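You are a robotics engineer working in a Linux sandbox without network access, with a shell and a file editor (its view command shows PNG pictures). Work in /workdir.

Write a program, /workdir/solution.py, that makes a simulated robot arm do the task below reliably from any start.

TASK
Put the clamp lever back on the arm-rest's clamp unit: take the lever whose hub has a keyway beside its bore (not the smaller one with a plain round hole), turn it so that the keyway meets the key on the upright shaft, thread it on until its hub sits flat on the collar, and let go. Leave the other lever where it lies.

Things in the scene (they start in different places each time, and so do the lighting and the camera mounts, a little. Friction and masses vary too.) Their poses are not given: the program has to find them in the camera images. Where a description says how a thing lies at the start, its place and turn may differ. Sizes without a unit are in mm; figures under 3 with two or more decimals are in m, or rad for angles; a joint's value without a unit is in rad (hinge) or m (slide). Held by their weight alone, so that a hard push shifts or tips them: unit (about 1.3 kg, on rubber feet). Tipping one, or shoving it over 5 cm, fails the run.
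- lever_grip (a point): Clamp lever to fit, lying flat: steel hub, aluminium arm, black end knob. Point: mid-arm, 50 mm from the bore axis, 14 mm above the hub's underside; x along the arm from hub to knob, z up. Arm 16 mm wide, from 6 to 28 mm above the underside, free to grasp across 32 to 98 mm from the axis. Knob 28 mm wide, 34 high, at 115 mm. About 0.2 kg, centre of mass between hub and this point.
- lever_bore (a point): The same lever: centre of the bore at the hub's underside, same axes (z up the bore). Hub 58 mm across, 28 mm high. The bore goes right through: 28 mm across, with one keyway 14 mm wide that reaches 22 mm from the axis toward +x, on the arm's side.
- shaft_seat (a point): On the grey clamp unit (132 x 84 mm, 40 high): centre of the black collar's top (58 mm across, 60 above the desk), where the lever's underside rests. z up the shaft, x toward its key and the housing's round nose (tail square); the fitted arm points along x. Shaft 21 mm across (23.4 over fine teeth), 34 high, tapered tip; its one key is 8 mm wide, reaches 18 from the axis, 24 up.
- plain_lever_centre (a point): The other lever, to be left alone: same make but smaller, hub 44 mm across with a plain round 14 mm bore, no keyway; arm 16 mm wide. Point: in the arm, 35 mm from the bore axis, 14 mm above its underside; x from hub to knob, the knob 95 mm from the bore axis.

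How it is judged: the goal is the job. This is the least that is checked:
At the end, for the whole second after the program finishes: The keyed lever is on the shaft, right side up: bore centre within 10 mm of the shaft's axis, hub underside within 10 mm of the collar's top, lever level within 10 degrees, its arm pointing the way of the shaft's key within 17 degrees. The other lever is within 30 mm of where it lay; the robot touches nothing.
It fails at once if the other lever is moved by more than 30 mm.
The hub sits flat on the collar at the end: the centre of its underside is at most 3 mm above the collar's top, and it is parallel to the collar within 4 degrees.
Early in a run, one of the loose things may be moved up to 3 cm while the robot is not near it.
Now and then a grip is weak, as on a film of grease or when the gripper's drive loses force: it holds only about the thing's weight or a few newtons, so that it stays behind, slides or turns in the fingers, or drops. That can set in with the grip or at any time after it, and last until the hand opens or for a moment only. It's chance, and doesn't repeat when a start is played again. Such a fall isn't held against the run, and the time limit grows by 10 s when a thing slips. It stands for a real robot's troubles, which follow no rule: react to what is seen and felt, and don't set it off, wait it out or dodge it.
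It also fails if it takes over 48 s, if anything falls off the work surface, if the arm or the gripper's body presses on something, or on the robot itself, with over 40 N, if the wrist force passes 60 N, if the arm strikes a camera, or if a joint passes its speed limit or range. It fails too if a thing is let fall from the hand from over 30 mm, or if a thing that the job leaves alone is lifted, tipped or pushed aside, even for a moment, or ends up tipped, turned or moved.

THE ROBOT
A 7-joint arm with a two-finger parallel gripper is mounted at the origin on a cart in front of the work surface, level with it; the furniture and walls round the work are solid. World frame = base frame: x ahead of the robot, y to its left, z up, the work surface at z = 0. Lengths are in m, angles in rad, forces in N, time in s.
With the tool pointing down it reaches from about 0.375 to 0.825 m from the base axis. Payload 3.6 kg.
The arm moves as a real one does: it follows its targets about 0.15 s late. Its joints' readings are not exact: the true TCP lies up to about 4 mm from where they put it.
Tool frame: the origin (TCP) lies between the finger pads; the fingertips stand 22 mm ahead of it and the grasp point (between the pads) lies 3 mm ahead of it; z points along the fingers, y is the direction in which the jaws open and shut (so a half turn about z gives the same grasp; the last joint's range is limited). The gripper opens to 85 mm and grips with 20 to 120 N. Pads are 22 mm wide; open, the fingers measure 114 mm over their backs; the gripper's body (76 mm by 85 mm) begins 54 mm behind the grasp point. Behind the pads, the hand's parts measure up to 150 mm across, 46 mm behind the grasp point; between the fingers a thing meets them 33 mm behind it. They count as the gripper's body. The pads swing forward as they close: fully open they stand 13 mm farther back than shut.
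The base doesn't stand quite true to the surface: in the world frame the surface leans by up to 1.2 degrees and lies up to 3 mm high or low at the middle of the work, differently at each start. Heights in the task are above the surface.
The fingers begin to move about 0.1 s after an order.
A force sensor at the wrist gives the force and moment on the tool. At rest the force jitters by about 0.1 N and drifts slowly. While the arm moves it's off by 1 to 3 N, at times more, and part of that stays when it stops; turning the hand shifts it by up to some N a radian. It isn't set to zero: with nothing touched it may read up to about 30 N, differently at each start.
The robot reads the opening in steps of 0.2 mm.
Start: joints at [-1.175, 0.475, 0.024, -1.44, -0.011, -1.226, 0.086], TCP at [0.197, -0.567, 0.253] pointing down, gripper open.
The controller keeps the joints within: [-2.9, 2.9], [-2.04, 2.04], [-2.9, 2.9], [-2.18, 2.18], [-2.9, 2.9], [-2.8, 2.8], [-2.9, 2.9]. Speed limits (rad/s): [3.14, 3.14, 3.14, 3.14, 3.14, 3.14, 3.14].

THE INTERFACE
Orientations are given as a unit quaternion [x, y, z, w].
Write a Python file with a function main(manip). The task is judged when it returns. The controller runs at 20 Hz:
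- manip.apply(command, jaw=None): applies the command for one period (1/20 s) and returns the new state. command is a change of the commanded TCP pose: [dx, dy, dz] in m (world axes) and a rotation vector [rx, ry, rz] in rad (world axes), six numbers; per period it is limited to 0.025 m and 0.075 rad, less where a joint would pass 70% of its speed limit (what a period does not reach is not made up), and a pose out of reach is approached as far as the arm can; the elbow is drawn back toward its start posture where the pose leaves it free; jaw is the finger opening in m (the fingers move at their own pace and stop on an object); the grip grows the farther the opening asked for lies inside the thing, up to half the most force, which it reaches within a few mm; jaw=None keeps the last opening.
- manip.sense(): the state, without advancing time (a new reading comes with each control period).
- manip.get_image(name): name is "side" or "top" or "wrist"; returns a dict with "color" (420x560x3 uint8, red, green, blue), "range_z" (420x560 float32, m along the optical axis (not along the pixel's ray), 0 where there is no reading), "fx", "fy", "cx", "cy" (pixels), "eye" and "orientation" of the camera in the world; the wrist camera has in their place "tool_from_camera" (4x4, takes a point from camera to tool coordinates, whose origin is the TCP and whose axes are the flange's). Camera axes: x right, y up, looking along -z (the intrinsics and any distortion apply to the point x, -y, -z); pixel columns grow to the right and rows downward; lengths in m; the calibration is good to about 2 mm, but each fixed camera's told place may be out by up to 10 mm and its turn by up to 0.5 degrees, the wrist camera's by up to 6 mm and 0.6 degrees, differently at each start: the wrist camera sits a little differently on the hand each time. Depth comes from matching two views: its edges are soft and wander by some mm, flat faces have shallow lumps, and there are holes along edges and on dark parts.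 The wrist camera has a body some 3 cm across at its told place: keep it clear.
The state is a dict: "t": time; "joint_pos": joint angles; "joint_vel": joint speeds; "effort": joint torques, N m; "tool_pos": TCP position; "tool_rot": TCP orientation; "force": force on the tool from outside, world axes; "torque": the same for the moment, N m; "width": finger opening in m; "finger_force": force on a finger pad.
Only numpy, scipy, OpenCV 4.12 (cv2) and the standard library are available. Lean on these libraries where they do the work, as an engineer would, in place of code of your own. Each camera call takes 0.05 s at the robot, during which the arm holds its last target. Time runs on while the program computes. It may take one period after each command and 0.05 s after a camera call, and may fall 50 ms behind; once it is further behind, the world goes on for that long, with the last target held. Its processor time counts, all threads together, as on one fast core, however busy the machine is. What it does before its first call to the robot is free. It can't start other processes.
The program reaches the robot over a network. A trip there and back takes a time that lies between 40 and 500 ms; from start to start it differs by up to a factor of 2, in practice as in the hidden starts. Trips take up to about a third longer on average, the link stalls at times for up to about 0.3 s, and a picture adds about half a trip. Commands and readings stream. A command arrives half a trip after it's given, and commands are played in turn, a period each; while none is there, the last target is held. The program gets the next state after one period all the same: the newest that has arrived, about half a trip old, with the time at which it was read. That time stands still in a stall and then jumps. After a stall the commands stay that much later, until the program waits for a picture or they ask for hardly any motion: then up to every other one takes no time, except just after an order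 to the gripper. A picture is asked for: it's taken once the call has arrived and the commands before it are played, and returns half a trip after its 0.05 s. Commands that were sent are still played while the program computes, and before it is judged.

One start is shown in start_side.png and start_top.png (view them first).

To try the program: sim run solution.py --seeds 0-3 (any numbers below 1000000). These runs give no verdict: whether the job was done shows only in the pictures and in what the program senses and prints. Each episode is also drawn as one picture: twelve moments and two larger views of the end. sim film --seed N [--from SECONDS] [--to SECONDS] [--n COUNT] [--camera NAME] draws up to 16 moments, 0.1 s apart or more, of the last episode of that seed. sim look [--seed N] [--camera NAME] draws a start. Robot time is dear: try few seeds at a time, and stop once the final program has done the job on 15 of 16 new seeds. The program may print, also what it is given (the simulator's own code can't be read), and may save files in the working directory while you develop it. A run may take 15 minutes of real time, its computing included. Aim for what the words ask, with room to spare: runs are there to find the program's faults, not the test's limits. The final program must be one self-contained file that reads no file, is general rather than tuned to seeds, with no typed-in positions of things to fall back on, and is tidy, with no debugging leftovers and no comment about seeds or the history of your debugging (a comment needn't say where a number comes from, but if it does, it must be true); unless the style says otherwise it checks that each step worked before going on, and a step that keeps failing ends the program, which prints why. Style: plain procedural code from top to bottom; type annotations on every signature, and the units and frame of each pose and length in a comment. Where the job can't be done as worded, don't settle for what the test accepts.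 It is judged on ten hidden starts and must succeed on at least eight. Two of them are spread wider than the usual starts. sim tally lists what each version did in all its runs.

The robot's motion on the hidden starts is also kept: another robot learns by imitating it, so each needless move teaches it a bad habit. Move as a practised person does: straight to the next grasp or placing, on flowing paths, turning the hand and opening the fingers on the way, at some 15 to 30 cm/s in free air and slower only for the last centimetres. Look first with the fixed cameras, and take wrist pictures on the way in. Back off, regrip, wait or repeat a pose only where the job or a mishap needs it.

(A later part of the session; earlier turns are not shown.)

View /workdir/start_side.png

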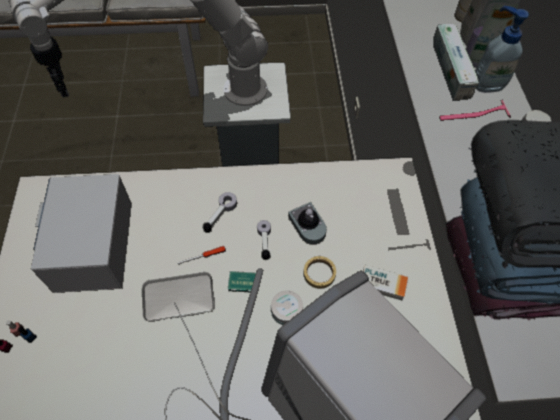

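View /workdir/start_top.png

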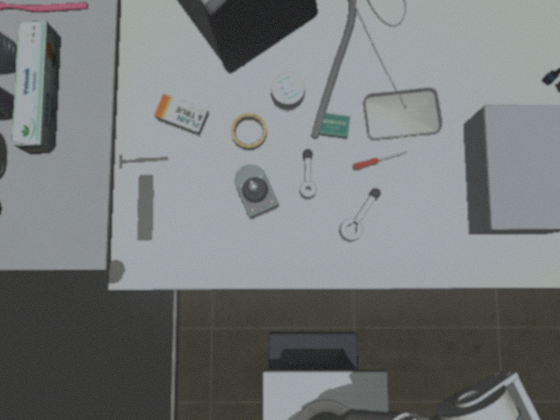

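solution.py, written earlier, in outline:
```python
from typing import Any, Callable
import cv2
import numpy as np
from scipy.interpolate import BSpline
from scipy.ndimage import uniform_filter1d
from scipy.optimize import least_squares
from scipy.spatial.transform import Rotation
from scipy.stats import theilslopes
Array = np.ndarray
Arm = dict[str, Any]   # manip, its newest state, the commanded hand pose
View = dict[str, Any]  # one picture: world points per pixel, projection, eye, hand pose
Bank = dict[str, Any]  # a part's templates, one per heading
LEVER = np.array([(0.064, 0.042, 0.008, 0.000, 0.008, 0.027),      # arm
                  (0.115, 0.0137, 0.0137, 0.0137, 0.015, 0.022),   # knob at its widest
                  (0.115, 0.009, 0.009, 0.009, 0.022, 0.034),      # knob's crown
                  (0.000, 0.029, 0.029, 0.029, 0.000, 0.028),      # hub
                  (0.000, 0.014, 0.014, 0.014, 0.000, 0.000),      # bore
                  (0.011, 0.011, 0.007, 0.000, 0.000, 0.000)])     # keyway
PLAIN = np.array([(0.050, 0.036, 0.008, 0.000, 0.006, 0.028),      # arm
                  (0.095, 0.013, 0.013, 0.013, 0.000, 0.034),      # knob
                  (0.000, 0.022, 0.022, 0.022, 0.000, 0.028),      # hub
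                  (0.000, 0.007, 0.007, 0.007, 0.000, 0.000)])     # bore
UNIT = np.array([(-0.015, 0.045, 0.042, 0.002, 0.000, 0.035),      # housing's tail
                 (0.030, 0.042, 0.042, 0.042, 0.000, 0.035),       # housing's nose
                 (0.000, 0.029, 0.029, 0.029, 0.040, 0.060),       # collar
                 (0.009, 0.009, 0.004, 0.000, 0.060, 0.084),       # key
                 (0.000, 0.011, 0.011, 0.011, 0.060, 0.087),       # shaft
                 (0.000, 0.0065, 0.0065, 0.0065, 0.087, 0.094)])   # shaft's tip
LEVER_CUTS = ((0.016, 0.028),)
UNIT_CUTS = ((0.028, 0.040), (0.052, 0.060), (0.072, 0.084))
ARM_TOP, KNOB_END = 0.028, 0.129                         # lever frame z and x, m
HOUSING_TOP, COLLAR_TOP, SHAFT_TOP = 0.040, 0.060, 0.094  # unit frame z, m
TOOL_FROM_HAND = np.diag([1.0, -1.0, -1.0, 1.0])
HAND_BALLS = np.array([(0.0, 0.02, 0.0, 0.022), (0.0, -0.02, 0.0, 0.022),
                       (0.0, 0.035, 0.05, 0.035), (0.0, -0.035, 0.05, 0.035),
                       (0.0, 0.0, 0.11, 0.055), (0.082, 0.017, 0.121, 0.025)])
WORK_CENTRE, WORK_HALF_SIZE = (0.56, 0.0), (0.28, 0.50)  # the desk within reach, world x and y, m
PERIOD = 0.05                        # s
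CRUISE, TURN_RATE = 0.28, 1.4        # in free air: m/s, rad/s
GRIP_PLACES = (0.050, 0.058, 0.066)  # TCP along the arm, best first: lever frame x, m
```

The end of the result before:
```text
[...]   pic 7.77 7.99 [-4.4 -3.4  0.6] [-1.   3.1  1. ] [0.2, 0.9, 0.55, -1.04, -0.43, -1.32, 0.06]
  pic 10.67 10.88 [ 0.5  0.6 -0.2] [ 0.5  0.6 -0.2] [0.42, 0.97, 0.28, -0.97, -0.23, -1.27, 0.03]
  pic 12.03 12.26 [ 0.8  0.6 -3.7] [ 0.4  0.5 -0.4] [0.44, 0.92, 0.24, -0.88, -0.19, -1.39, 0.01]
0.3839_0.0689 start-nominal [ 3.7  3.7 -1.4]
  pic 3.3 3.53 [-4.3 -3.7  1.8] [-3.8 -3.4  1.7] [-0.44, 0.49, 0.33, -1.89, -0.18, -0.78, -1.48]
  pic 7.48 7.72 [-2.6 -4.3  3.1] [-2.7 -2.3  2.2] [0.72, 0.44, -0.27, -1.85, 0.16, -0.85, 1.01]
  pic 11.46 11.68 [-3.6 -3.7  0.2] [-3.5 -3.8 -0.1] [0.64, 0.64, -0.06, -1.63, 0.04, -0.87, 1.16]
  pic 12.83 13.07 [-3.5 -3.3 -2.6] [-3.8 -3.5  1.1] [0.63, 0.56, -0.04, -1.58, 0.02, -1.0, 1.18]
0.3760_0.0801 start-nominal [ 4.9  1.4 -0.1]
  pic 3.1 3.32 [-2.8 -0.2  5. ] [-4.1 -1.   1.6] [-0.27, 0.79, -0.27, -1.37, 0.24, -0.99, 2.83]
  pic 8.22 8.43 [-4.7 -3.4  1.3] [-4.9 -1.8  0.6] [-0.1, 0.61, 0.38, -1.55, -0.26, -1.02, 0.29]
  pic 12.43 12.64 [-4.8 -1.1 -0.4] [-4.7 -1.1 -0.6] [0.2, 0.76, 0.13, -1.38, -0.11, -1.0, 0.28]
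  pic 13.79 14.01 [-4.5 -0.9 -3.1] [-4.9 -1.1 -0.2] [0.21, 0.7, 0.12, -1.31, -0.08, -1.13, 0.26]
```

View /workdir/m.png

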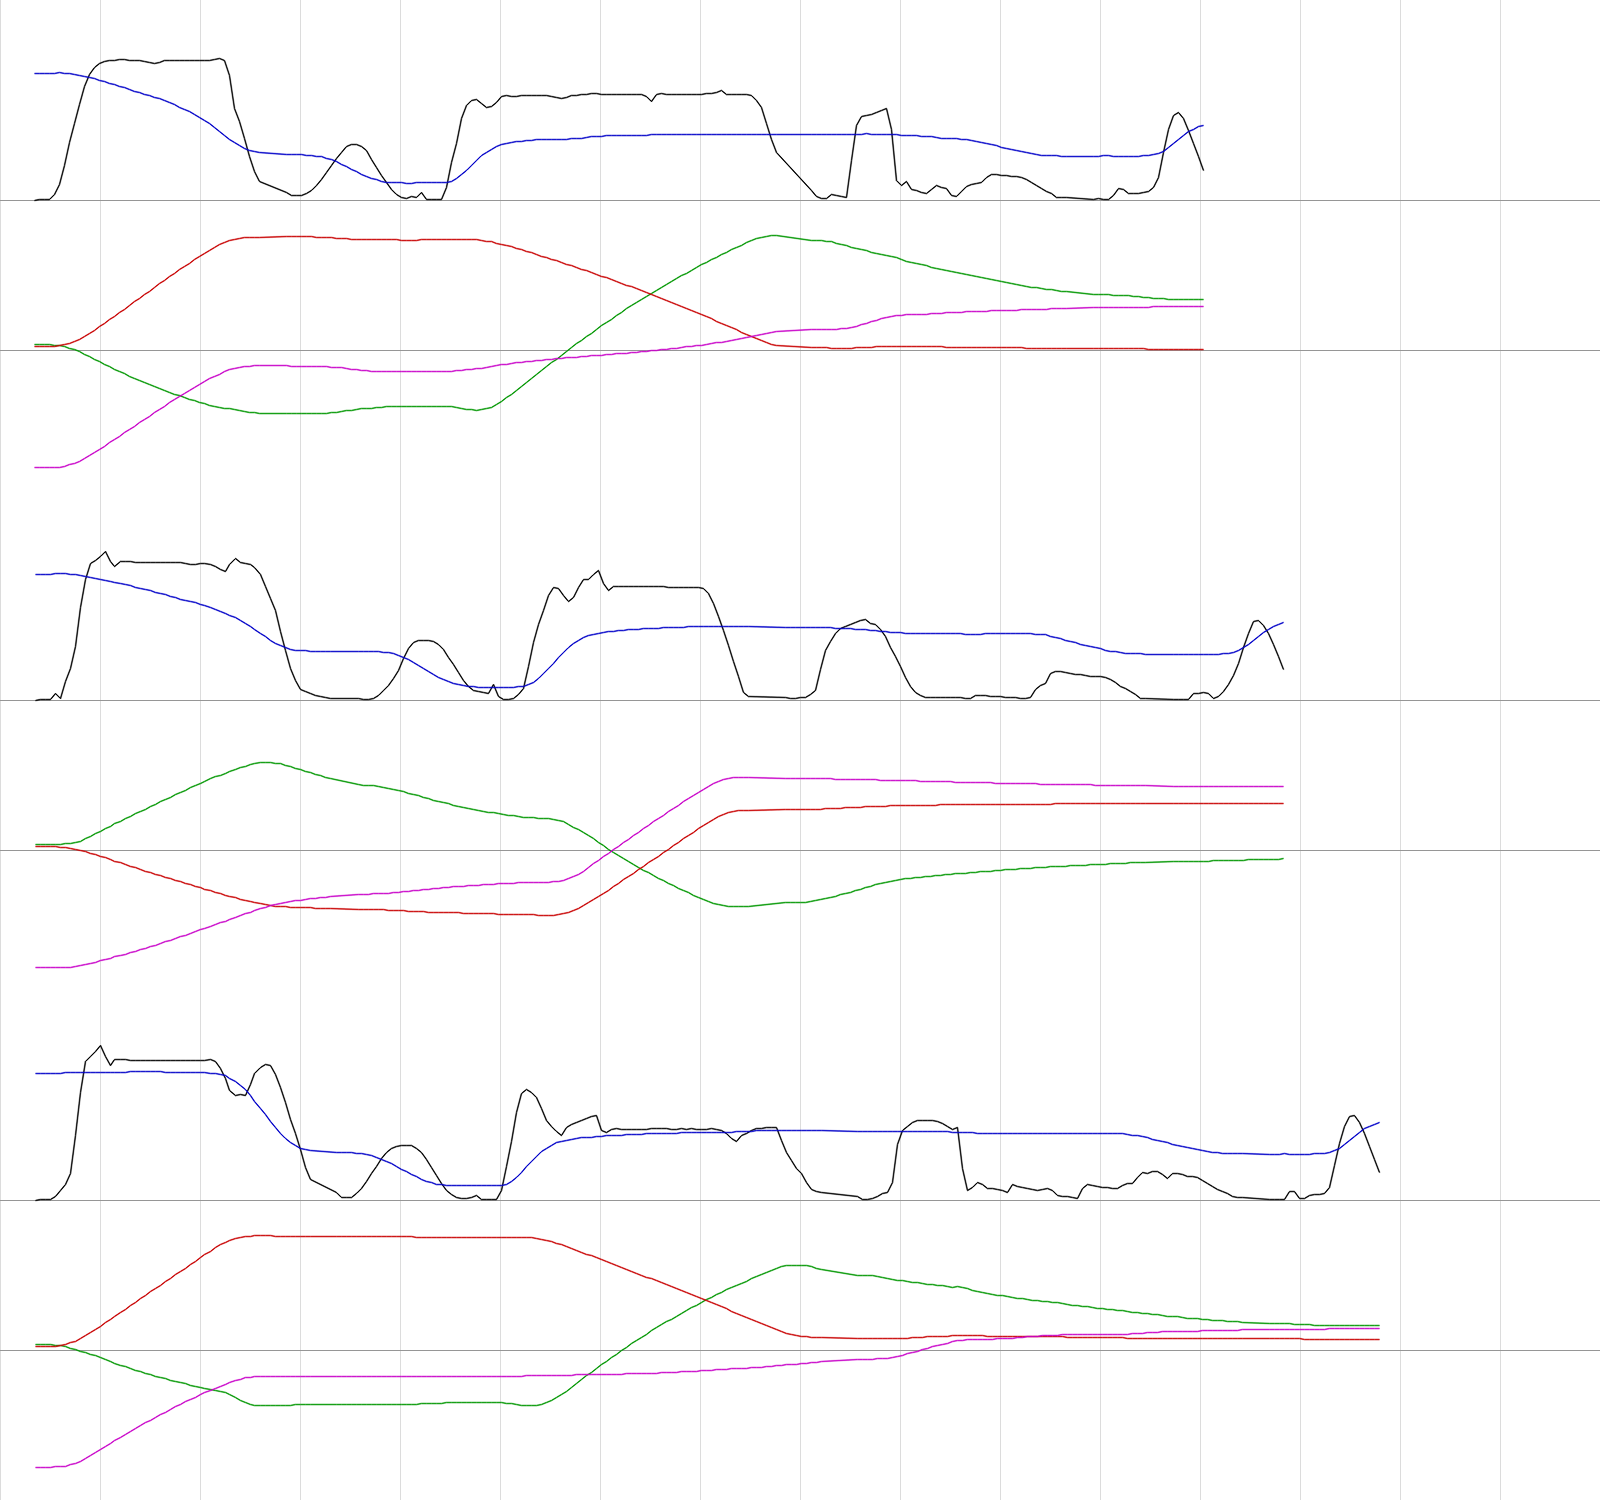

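```bash
cd /workdir; cat > t5.py <<'E'
import pickle,sys,numpy as np,cv2
np.set_printoptions(suppress=True,precision=1,linewidth=200)
log,pics=pickle.load(open(f'd/r_{sys.argv[1]}.pkl','rb'))
C=np.array([.197,-.567,.253])+np.cumsum([l[0][:3] for l in log],0)
for c,(cmd,j,s) in zip(C,log):
    if float(sys.argv[2])<s['t']<float(sys.argv[3]): print('%.2f'%s['t'],c*1e3,(s['tool_pos']-c)*1e3,s['joint_pos']*1e3,s['effort'][[0,2]])
E
python3 t5.py 0.3760_0.0801 8.0 12.4; python3 t5.py 0.3839_0.0689 9.5 10.9
```

```text
8.02 [642.4  47.3 136.9] [-0.5 -6.1  1.6] [ -135.9   605.3   423.9 -1564.7  -294.9 -1015.5   346.1] [ 1.9 -1.3]
8.07 [642.4  47.3 136.9] [-0.1 -4.4  1.8] [ -130.9   605.9   420.6 -1562.5  -293.7 -1015.7   332.9] [ 1.8 -1.3]
8.12 [642.4  47.3 136.9] [ 0.1 -3.4  1.7] [ -126.    606.8   415.6 -1560.2  -290.3 -1016.2   323.3] [ 2.3 -0.9]
8.17 [642.4  47.3 136.9] [ 0.1 -2.6  1.5] [ -121.    607.8   409.9 -1557.9  -286.2 -1016.5   315.9] [ 2.3 -0.9]
8.22 [642.4  47.3 136.9] [ 0.2 -1.9  1.2] [ -116.    608.7   403.8 -1555.7  -281.9 -1016.6   310. ] [ 2.4 -0.9]
8.57 [642.7  48.3 137. ] [-0.3 -1.   0.3] [  -92.4   612.3   372.5 -1546.4  -260.9 -1016.6   289.4] [ 2.3 -1.1]
8.62 [643.2  50.5 137. ] [-0.8 -3.1  0.2] [  -91.9   612.4   371.9 -1546.1  -260.5 -1016.6   289. ] [ 2.4 -1.1]
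8.68 [644.   53.7 137.1] [-1.5 -6.3  0.1] [  -91.6   612.5   371.5 -1546.   -260.2 -1016.6   288.8] [ 2.7 -1.2]
8.72 [645.   58.  137.2] [ -2.5 -10.6   0. ] [  -90.6   612.7   370.1 -1545.3  -259.2 -1016.6   288.2] [ 2.8 -1.2]
8.78 [646.3  63.4 137.3] [ -3.5 -15.8  -0.1] [  -88.6   613.3   367.2 -1543.8  -257.3 -1016.6   287.6] [ 2.9 -1.1]
8.82 [647.9  69.8 137.4] [ -4.4 -22.   -0.1] [  -85.7   614.3   363.3 -1541.2  -254.8 -1016.7   287.3] [ 2.9 -1.1]
8.88 [649.7  77.3 137.5] [ -5.5 -29.2  -0.2] [  -82.2   615.9   358.9 -1537.3  -252.  -1018.1   287.3] [ 2.9 -1.1]
8.93 [651.5  84.9 137.6] [ -6.4 -35.3  -0.2] [  -75.5   618.2   353.3 -1532.2  -249.9 -1020.4   284.4] [8.4 1.5]
8.97 [653.3  92.4 137.6] [ -7.2 -37.3  -0.2] [  -64.7   621.    349.4 -1526.1  -246.4 -1022.9   288.5] [ 4.1 -0.6]
9.03 [655.1  99.9 137.6] [ -7.8 -38.1  -0. ] [  -52.2   624.5   346.  -1518.5  -243.5 -1026.1   293.1] [ 3.3 -1.1]
9.07 [656.9 107.4 137.5] [ -8.1 -38.4   0.2] [  -38.8   628.7   342.5 -1509.8  -241.  -1030.1   298.7] [ 3.1 -1.1]
9.12 [658.7 114.9 137.3] [ -8.4 -38.3   0.5] [  -24.8   633.4   339.1 -1500.3  -238.6 -1034.4   304.9] [ 2.8 -1.2]
9.18 [660.5 122.3 136.7] [ -8.5 -37.9   1.1] [  -10.8   638.4   335.9 -1490.2  -236.4 -1039.1   311.5] [ 2.5 -1.4]
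9.22 [662.1 128.7 136.1] [ -8.4 -36.4   1.7] [    3.2   643.7   332.7 -1479.6  -234.3 -1044.    318.3] [ 2.5 -1.4]
9.28 [663.4 133.9 135.5] [ -7.9 -33.9   2.2] [   16.9   649.4   329.7 -1468.7  -232.4 -1049.    325.1] [ 2.4 -1.5]
9.32 [664.4 138.1 134.9] [ -7.2 -30.3   2.6] [   30.5   655.3   326.7 -1457.6  -230.6 -1053.8   332. ] [ 2.4 -1.5]
9.38 [665.1 141.2 134.4] [ -6.3 -25.8   2.8] [   43.8   661.3   323.7 -1446.7  -228.9 -1058.3   338.5] [ 2.4 -1.5]
9.43 [665.6 143.2 133.9] [ -5.3 -20.4   2.8] [   56.9   667.3   320.7 -1436.4  -227.1 -1062.3   344.2] [ 2.3 -1.6]
9.47 [665.9 144.2 133.6] [ -4.5 -14.    2.6] [   69.7   672.8   317.5 -1427.1  -225.3 -1065.8   349. ] [ 2.3 -1.6]
9.53 [665.9 144.2 133.6] [-3.7 -7.   2.1] [   82.3   677.7   314.1 -1418.9  -223.3 -1068.6   352.7] [ 2.3 -1.7]
9.57 [665.9 144.2 133.6] [-3.2  0.2  1.5] [   90.5   681.8   315.3 -1412.1  -220.4 -1070.6   355.3] [ 0.8 -5.5]
9.62 [665.9 144.2 133.6] [-2.4  3.2  1.1] [   97.3   685.1   311.4 -1406.7  -218.  -1071.9   358.8] [-0.9 -3.9]
9.68 [665.9 144.2 133.6] [-1.6  3.   0.7] [  101.2   687.5   305.6 -1402.7  -216.  -1073.    358.7] [ 2. -2.]
9.72 [665.9 144.2 133.6] [-1.   1.9  0.5] [  104.3   689.1   298.9 -1399.8  -213.3 -1073.5   358. ] [ 2. -2.]
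9.78 [665.9 144.2 133.6] [-0.4  0.2  0.3] [  106.9   690.2   291.8 -1397.7  -210.3 -1073.7   356.2] [ 2.2 -2. ]
9.82 [665.9 144.2 133.6] [ 0.  -1.3  0.3] [  108.1   690.9   286.6 -1396.   -207.5 -1073.9   350.4] [ 2.7 -1.8]
9.88 [665.9 144.2 133.6] [ 0.4 -2.4  0.3] [  108.8   691.4   282.6 -1394.5  -204.4 -1073.9   348.9] [ 2.7 -1.8]
9.93 [666.2 144.5 133.6] [ 0.3 -3.7  0.3] [  109.5   691.8   278.7 -1393.2  -201.4 -1073.9   347.1] [ 2.7 -1.8]
9.97 [666.6 144.9 133.6] [ 0.2 -5.1  0.3] [  110.2   692.3   274.8 -1392.1  -198.5 -1073.9   345.2] [ 2.7 -1.9]
10.03 [666.9 145.3 133.6] [ 0.1 -6.5  0.3] [  111.6   692.7   270.5 -1390.9  -195.8 -1073.9   343.1] [ 6.2 -0.4]
10.07 [667.2 145.8 133.6] [-0.3 -6.2  0.3] [  114.9   693.2   266.7 -1389.6  -192.9 -1073.9   341.3] [ 3.5 -1.6]
10.12 [667.5 146.2 133.6] [-0.6 -5.2  0.3] [  118.9   693.9   263.4 -1387.9  -190.  -1073.9   339.5] [ 2.5 -2.1]
10.18 [667.8 146.5 133.6] [-0.8 -4.1  0.3] [  122.9   694.7   259.9 -1386.   -187.4 -1073.9   337.9] [ 2.5 -2.1]
10.22 [668.1 146.8 133.6] [-1.  -3.1  0.3] [  126.8   695.7   256.3 -1383.8  -185.  -1074.3   336.3] [ 2.5 -2.1]
10.28 [668.4 146.9 133.6] [-1.1 -2.2  0.3] [  130.6   696.7   252.8 -1381.6  -182.5 -1075.    334.9] [ 2.4 -2.2]
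10.32 [668.7 146.9 133.6] [-1.2 -1.2  0.2] [  134.2   697.8   249.4 -1379.4  -180.2 -1075.6   333.5] [ 2.5 -2.2]
10.38 [669.  146.9 133.6] [-1.3 -0.2  0.2] [  137.4   698.8   246.3 -1377.2  -177.9 -1076.2   332. ] [ 2.4 -2.2]
10.43 [669.2 146.8 133.6] [-1.4  0.9  0.2] [  140.1   699.8   243.9 -1375.   -175.6 -1076.8   330.5] [ 2.6 -2.2]
10.47 [669.5 146.6 133.6] [-1.5  2.2  0.2] [  142.5   700.7   242.1 -1373.   -173.4 -1077.4   329. ] [ 2.6 -2.2]
10.53 [669.7 146.4 133.6] [-1.5  3.5  0.2] [  145.2   701.7   239.6 -1371.   -171.  -1077.8   329.3] [ 2.4 -2.4]
10.57 [669.9 146.  133.6] [-1.6  4.2  0.2] [  148.3   702.5   235.7 -1369.2  -168.9 -1078.4   328.5] [ 2.4 -2.3]
10.62 [670.1 145.7 133.6] [-1.7  5.   0.2] [  151.3   703.3   231.9 -1367.5  -166.7 -1078.8   326.2] [ 2.4 -2.4]
10.68 [670.3 145.2 133.6] [-1.7  5.6  0.2] [  154.    704.    228.3 -1365.9  -164.6 -1079.1   323.8] [ 2.4 -2.4]
10.72 [670.5 144.8 133.6] [-1.8  6.2  0.2] [  156.4   704.7   224.9 -1364.4  -162.5 -1079.5   321.5] [ 2.4 -2.5]
10.78 [670.6 144.4 133.6] [-1.8  6.7  0.2] [  158.2   705.3   221.8 -1363.1  -160.2 -1079.7   319.3] [ 0.6 -3.7]
10.82 [670.8 144.  133.6] [-1.5  6.   0.2] [  158.6   705.9   218.5 -1361.8  -158.2 -1079.9   316.9] [ 2.3 -2.7]
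10.88 [670.9 143.6 133.6] [-1.2  4.9  0.3] [  158.7   706.5   215.1 -1360.6  -156.2 -1080.2   314.6] [ 2.7 -2.4]
10.93 [671.  143.4 133.6] [-0.9  3.7  0.3] [  158.6   707.    212.  -1359.5  -154.2 -1080.3   312.3] [ 2.7 -2.5]
10.97 [671.1 143.3 133.6] [-0.6  2.6  0.3] [  158.4   707.5   209.  -1358.4  -152.2 -1080.5   310. ] [ 2.7 -2.6]
11.03 [671.1 143.3 131.4] [-0.4  1.4  2.5] [  158.3   707.9   206.2 -1357.4  -150.2 -1080.6   307.8] [ 2.7 -2.6]
11.07 [671.2 143.4 129.1] [-0.1  0.1  4.8] [  158.3   708.3   203.4 -1356.5  -148.2 -1080.7   305.8] [ 2.7 -2.7]
11.12 [671.2 143.5 126.9] [ 0.2 -1.2  7. ] [  158.2   708.7   200.6 -1355.7  -146.3 -1080.7   303.8] [ 2.7 -2.7]
11.18 [671.2 143.8 124.6] [ 0.4 -2.6  9. ] [  158.3   709.4   197.9 -1355.1  -144.6 -1080.7   302.1] [ 2.7 -2.7]
11.22 [671.2 144.1 122.4] [ 0.3 -4.  10.2] [  158.5   710.8   195.  -1355.1  -142.8 -1080.1   300.6] [ 2.7 -2.6]
11.28 [671.1 144.5 120.1] [ 1.  -5.2 11.1] [  159.6   712.9   191.4 -1355.1  -141.4 -1076.8   299.4] [ 4.8 -2. ]
11.32 [671.1 145.  117.9] [ 1.5 -5.5 11.8] [  162.1   715.2   187.7 -1355.1  -139.9 -1073.1   294.9] [ 4.1 -2.1]
11.38 [671.  145.5 115.6] [ 2.  -4.5 12.4] [  164.8   717.6   185.9 -1355.1  -138.4 -1069.    294.8] [ 3.8 -2.2]
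11.43 [670.8 145.9 113.4] [ 2.4 -2.8 12.8] [  168.3   720.2   184.1 -1355.2  -136.8 -1064.6   297. ] [ 2.5 -3.1]
11.47 [670.7 146.1 111.1] [ 2.3 -1.5 12.9] [  172.    722.8   181.4 -1356.4  -135.5 -1060.4   297. ] [ 2.5 -3. ]
11.53 [670.6 146.1 108.9] [ 1.9 -0.3 12.6] [  175.7   725.5   178.6 -1358.3  -134.1 -1056.2   296.5] [ 2.4 -3.1]
11.57 [670.5 146.1 106.6] [ 1.4  0.9 12.4] [  179.2   728.2   175.9 -1360.3  -132.8 -1051.9   296.1] [ 2.4 -3.1]
11.62 [670.4 146.  104.4] [ 1.   1.9 12.2] [  182.4   730.7   173.  -1362.3  -132.1 -1047.6   292. ] [ 2.4 -2.7]
11.68 [670.4 145.9 102.1] [ 0.8  1.9 12.4] [  184.6   733.    169.9 -1364.1  -131.5 -1043.5   291.9] [ 2.7 -2. ]
11.72 [670.5 145.8  99.9] [ 0.6  1.4 12.1] [  184.7   735.6   167.4 -1366.2  -129.2 -1038.8   292.2] [ 2.7 -2.8]
11.78 [670.5 145.7  97.6] [ 0.6  0.6 11.8] [  184.4   738.3   165.2 -1368.1  -127.2 -1034.    293.1] [ 2.7 -3.1]
11.82 [670.5 145.7  95.9] [ 0.7 -0.4 11.3] [  184.3   740.9   162.7 -1369.8  -126.  -1029.7   292.3] [ 2.7 -3.2]
11.88 [670.5 145.7  94.6] [ 0.7 -1.2 10.3] [  185.2   743.5   159.9 -1371.4  -125.1 -1025.4   290.5] [ 4.1 -2.4]
11.93 [670.6 145.8  93.6] [ 0.5 -1.   9. ] [  186.8   746.1   157.7 -1372.9  -123.7 -1021.1   289.8] [ 2.7 -3.2]
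11.97 [670.6 145.9  92.8] [ 0.3 -0.6  7.5] [  188.5   748.7   155.6 -1374.2  -122.5 -1017.    289.1] [ 2.5 -3.4]
12.03 [670.6 145.9  92.3] [ 0.2 -0.5  6.1] [  190.2   751.1   153.4 -1375.3  -121.4 -1013.5   288.3] [ 2.5 -3.3]
12.07 [670.7 145.9  91.8] [ 0.1 -0.3  4.9] [  191.7   753.2   151.2 -1376.1  -120.2 -1010.5   287.5] [ 2.7 -3.3]
12.12 [670.7 146.   91.3] [ 0.  -0.2  4.1] [  193.2   755.    149.2 -1376.6  -119.1 -1008.1   286.7] [ 2.6 -3.3]
12.18 [670.8 146.   90.8] [-0.  -0.   3.5] [  194.6   756.4   147.2 -1376.8  -117.9 -1006.2   286. ] [ 2.6 -3.4]
12.22 [670.9 146.   90.3] [-0.1  0.1  3.2] [  195.9   757.6   145.4 -1376.8  -116.6 -1004.7   285.2] [ 2.6 -3.4]
12.28 [670.9 145.9  89.8] [-0.1  0.3  3. ] [  197.1   758.6   143.6 -1376.8  -115.5 -1003.4   284.4] [ 2.6 -3.4]
12.32 [671.  145.9  89.3] [-0.1  0.3  3.2] [  198.3   759.3   141.8 -1376.6  -114.5 -1002.5   283.8] [ 2.6 -3.3]
12.38 [671.  145.9  88.8] [-0.1  0.3  3.4] [  199.4   759.7   140.  -1376.6  -113.5 -1001.6   283. ] [ 2.5 -3.3]
9.51 [512.2 292.6 132.7] [-0.8 -0.9 -0.4] [  680.2   598.2  -121.8 -1595.6    75.9  -948.9  1127.5] [-2.9 -1. ]
9.56 [512.5 292.8 132.7] [-1.  -1.  -0.5] [  678.9   598.2  -119.6 -1595.6    74.4  -948.9  1128.8] [-2.9 -1. ]
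9.61 [512.7 293.1 132.7] [-1.1 -1.1 -0.7] [  677.6   598.2  -117.5 -1595.6    72.9  -949.   1130.2] [-2.9 -1. ]
9.66 [512.9 293.3 132.7] [-1.4 -1.2 -0.8] [  676.3   598.2  -115.4 -1595.6    71.5  -949.5  1131.5] [-2.9 -1. ]
9.71 [513.2 293.5 132.7] [-1.6 -1.3 -0.9] [  675.1   598.2  -113.3 -1595.5    70.   -949.8  1132.8] [-2.9 -0.9]
9.76 [513.4 293.7 132.7] [-1.5 -1.2 -0.8] [  673.9   598.2  -111.2 -1594.9    68.6  -950.1  1134. ] [-3.  -0.9]
9.81 [513.6 293.9 132.7] [-1.4 -1.1 -0.7] [  672.6   598.2  -109.2 -1594.2    67.2  -950.3  1135.3] [-2.9 -1. ]
9.86 [513.8 294.1 132.7] [-1.3 -1.  -0.6] [  671.4   598.2  -107.3 -1593.6    65.8  -950.7  1136.5] [-3.  -0.9]
9.91 [513.9 294.2 132.7] [-1.2 -0.9 -0.5] [  670.2   598.2  -105.3 -1593.     64.5  -951.   1137.8] [-2.9 -0.9]
9.96 [514.1 294.4 132.7] [-1.  -0.7 -0.5] [  669.    598.2  -103.4 -1592.4    63.2  -951.3  1138.9] [-2.9 -0.9]
10.01 [514.2 294.5 132.7] [-0.9 -0.6 -0.4] [  667.9   598.2  -101.5 -1591.9    61.9  -951.5  1140.1] [-3.  -0.9]
10.06 [514.3 294.5 132.7] [-0.8 -0.5 -0.4] [  666.7   598.2   -99.7 -1591.5    60.6  -951.8  1141.2] [-3.  -0.9]
10.11 [514.3 294.6 130.4] [-0.6 -0.4  1.9] [  665.6   598.2   -97.9 -1591.1    59.4  -952.   1142.3] [-2.9 -0.9]
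10.16 [514.4 294.7 128.2] [-0.6 -0.3  4.1] [  664.5   598.2   -96.2 -1590.9    58.2  -952.1  1143.3] [-3.  -0.9]
10.21 [514.5 294.7 125.9] [-0.5 -0.2  6.3] [  663.4   598.2   -94.5 -1590.7    57.   -952.2  1144.3] [-2.9 -0.8]
10.26 [514.5 294.8 123.7] [-0.4 -0.2  8.5] [  662.4   598.3   -92.8 -1590.7    55.9  -952.2  1145.3] [-2.9 -0.8]
10.31 [514.5 294.8 121.4] [-0.3 -0.  10.6] [  661.3   598.2   -91.2 -1590.7    54.9  -951.9  1146.1] [-3.  -0.7]
10.36 [514.5 294.8 119.2] [ 0.5  0.6 12.8] [  660.3   598.2   -89.5 -1590.7    54.1  -948.8  1146.9] [-2.9 -0.8]
10.41 [514.5 294.8 116.9] [ 1.7  1.4 14.8] [  659.2   598.6   -88.  -1590.7    53.2  -944.3  1147.6] [-3.1 -0.6]
10.46 [514.3 294.7 114.7] [ 2.3  1.8 15.5] [  658.3   600.2   -86.4 -1592.2    52.4  -939.6  1149.3] [-3.1 -0.7]
10.51 [514.1 294.6 112.4] [ 2.1  1.8 15.2] [  657.2   602.8   -84.8 -1595.     51.7  -935.2  1149.8] [-3.  -0.7]
10.56 [514.  294.4 110.2] [ 1.9  1.7 14.6] [  656.3   605.8   -83.3 -1598.     51.1  -930.5  1150.2] [-3.  -0.8]
10.61 [513.9 294.3 107.9] [ 1.8  1.5 14.1] [  655.3   608.9   -81.8 -1600.9    50.4  -925.6  1150.6] [-2.9 -0.8]
10.66 [513.8 294.3 105.7] [ 1.6  1.4 13.6] [  654.4   611.8   -80.4 -1603.8    49.8  -920.7  1151.1] [-2.9 -0.8]
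10.71 [513.7 294.2 103.4] [ 1.3  1.2 13.2] [  653.5   614.5   -79.1 -1606.8    49.2  -915.7  1151.5] [-2.9 -0.8]
10.76 [513.6 294.2 101.2] [ 1.1  1.  12.9] [  652.7   617.2   -77.8 -1609.7    48.6  -910.6  1151.9] [-2.9 -0.8]
10.81 [513.6 294.2  98.9] [ 0.9  0.8 12.7] [  651.8   619.8   -76.5 -1612.5    48.   -905.6  1152.3] [-2.9 -0.8]
10.86 [513.6 294.2  96.7] [ 0.7  0.7 12.5] [  651.    622.4   -75.3 -1615.1    47.5  -900.6  1152.7] [-2.9 -0.7]
```

```bash
cd /workdir; cat > t6.py <<'E'
from solution import *
import pickle,glob
np.set_printoptions(suppress=True,precision=2,linewidth=200)
def pr(p):
    if p is None: return None
    c=coordinates(p);return np.r_[c[:3]*1e3,np.degrees(c[3:])]
any_way, near = np.radians(np.arange(-180, 180, 8)), np.radians(np.arange(-24, 25, 3))
banks = {"lever": templates(LEVER, LEVER_CUTS, 0.005, any_way),"unit": templates(UNIT, UNIT_CUTS, 0.006, any_way),"lever near": templates(LEVER, LEVER_CUTS, 0.002, near),"plain near": templates(PLAIN, LEVER_CUTS, 0.002, near[4:-4]),"unit near": templates(UNIT, UNIT_CUTS, 0.003, near)}
def mv(p):
    n,im,b,a,k=p;H=hand_pose(a)
    if n!='wrist':return make_view(im,placed(im['eye'],im['orientation']),H)
    H[:3,3]+=.2*(b['tool_pos']-H[:3,3]);return make_view(im,H@TOOL_FROM_HAND@im['tool_from_camera'],H)
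if __name__=='__main__':
  o=[]
  for f,gx in (('0.4216_0.0992',.066),('0.3839_0.0689',.058),('0.3760_0.0801',.068)):
    log,pics=pickle.load(open(f'd/r_{f}.pkl','rb'));V=[mv(p) for p in pics]
    area=fit_desk(V[0])@frame(*WORK_CENTRE);u=match(V[0],area,WORK_HALF_SIZE,banks['unit'])[1]
    u=find_unit(V[2],u,banks);x,y,z=local(u,V[2]['points']).reshape(-1,3).T;r=np.hypot(x,y)
    print(f,'desk',pr(relative(u,on_desk(fit_desk(V[2]),u)))[2],'collar',np.median(z[(r>.016)&(r<.025)&(abs(z-.06)<.006)&(x>0)]),'key',np.median(z[(x>.013)&(x<.017)&(abs(y)<.003)&(z>.075)]))
    for lo in np.arange(.078,.098,.002):
        m=(z>lo)&(z<lo+.002)&(r<.02)&(y<0)&(x<.006)&(x>-.002)
        if m.sum(): print('   z',round(lo*1e3+1),'r',np.median(r[m]).round(4),m.sum(),end='')
    print();l=held_lever(V[2],frame(gx,0,.03));print(' held',pr(relative(V[2]['hand'],l)))
    for v in (V[1],V[4]):
        x,y,z=local(v['hand'],v['points']).reshape(-1,3).T
        for z0,z1 in((-.015,.005),(.0,.02),(.02,.04)):
            m=(z>z0)&(z<z1)&(abs(x)<.025)&(abs(y)<.08)
            a,b=y[m&(y>0)],y[m&(y<0)];print('  ',z0,'med',(np.median(a)+np.median(b))/2*1e3,'inner',(np.percentile(a,10)+np.percentile(b,90))/2*1e3,'outer',(np.percentile(a,97)+np.percentile(b,3))/2*1e3,'x',np.percentile(x[m],80)*1e3)
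    o.append(cv2.resize(pics[4][1]['color'][60:380,200:400,::-1],None,fx=3,fy=3,interpolation=cv2.INTER_CUBIC))
  cv2.imwrite('m.png',((np.hstack(o)/255)**.6*255).astype(np.uint8))
E
python3 t6.py
```

View /workdir/m.png

```text
0.4216_0.0992 desk 1.779496669769287 collar 0.06193916 key 0.085855685
   z 79 r 0.0116 13   z 81 r 0.0112 8   z 83 r 0.0112 9   z 85 r 0.0114 8   z 87 r 0.0111 8   z 89 r 0.01 2   z 91 r 0.0197 1   z 95 r 0.0056 14   z 97 r 0.0058 7   z 99 r 0.0052 2
 held [-66.87   3.1  -31.83   1.35  -0.6   -0.01]
   -0.015 med 6.404805 inner 4.5599136 outer 5.2212944 x 8.564379
   0.0 med 5.991807 inner 4.475214 outer 2.8936527 x 8.72187
   0.02 med 3.3027344 inner 5.2493243 outer 2.9621832 x 9.852694
   -0.015 med 6.3618217 inner 4.53023 outer 1.6581975 x 8.587727
   0.0 med 5.7443295 inner 4.447658 outer 4.8860607 x 8.720716
   0.02 med 3.401205 inner 5.3724666 outer 2.0712762 x 9.846196
0.3839_0.0689 desk 1.5793778002262115 collar 0.06232006 key 0.086120255
   z 79 r 0.0117 10   z 81 r 0.012 13   z 83 r 0.0121 17   z 85 r 0.0122 16   z 87 r 0.0117 24   z 89 r 0.011 21   z 91 r 0.0106 28   z 93 r 0.0097 43   z 95 r 0.007 88   z 97 r 0.0046 65
 held [-56.14  -0.85 -31.01   0.65   0.21   0.  ]
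   -0.015 med 1.6510897 inner -0.20113868 outer -6.715277 x 5.953526
   0.0 med 1.3570143 inner -0.11970475 outer 1.4532394 x 5.820988
   0.02 med -1.1433624 inner 0.9427974 outer -1.6314033 x 7.046099
   -0.015 med 1.5640771 inner -0.1789499 outer -0.78334844 x 5.981793
   0.0 med 1.2078136 inner -0.24102348 outer 1.5965681 x 5.899049
   0.02 med -1.1848025 inner 0.979729 outer -2.3792908 x 7.0391808
0.3760_0.0801 desk 1.8282607197761553 collar 0.0619993 key 0.0858124
   z 79 r 0.0111 14   z 81 r 0.0112 13   z 83 r 0.0113 14   z 85 r 0.0113 14   z 87 r 0.0109 21   z 89 r 0.0106 24   z 91 r 0.0101 25   z 93 r 0.0092 40   z 95 r 0.0063 112   z 97 r 0.0046 52
 held [-71.06  -2.87 -30.75   1.83   0.05   0.  ]
   -0.015 med 27.176846 inner 2.0128489 outer 10.893272 x 9.6429825
   0.0 med 27.016785 inner 1.0621352 outer 14.594952 x 10.815118
   0.02 med 1.3401843 inner 1.9733794 outer 11.992824 x 12.456038
   -0.015 med 2.6683807 inner 0.4989859 outer -0.67287314 x 11.212889
   0.0 med 2.3200643 inner 0.28117746 outer 2.8263218 x 11.347123
   0.02 med -0.8705873 inner 0.9691669 outer -2.9559321 x 12.614611
```

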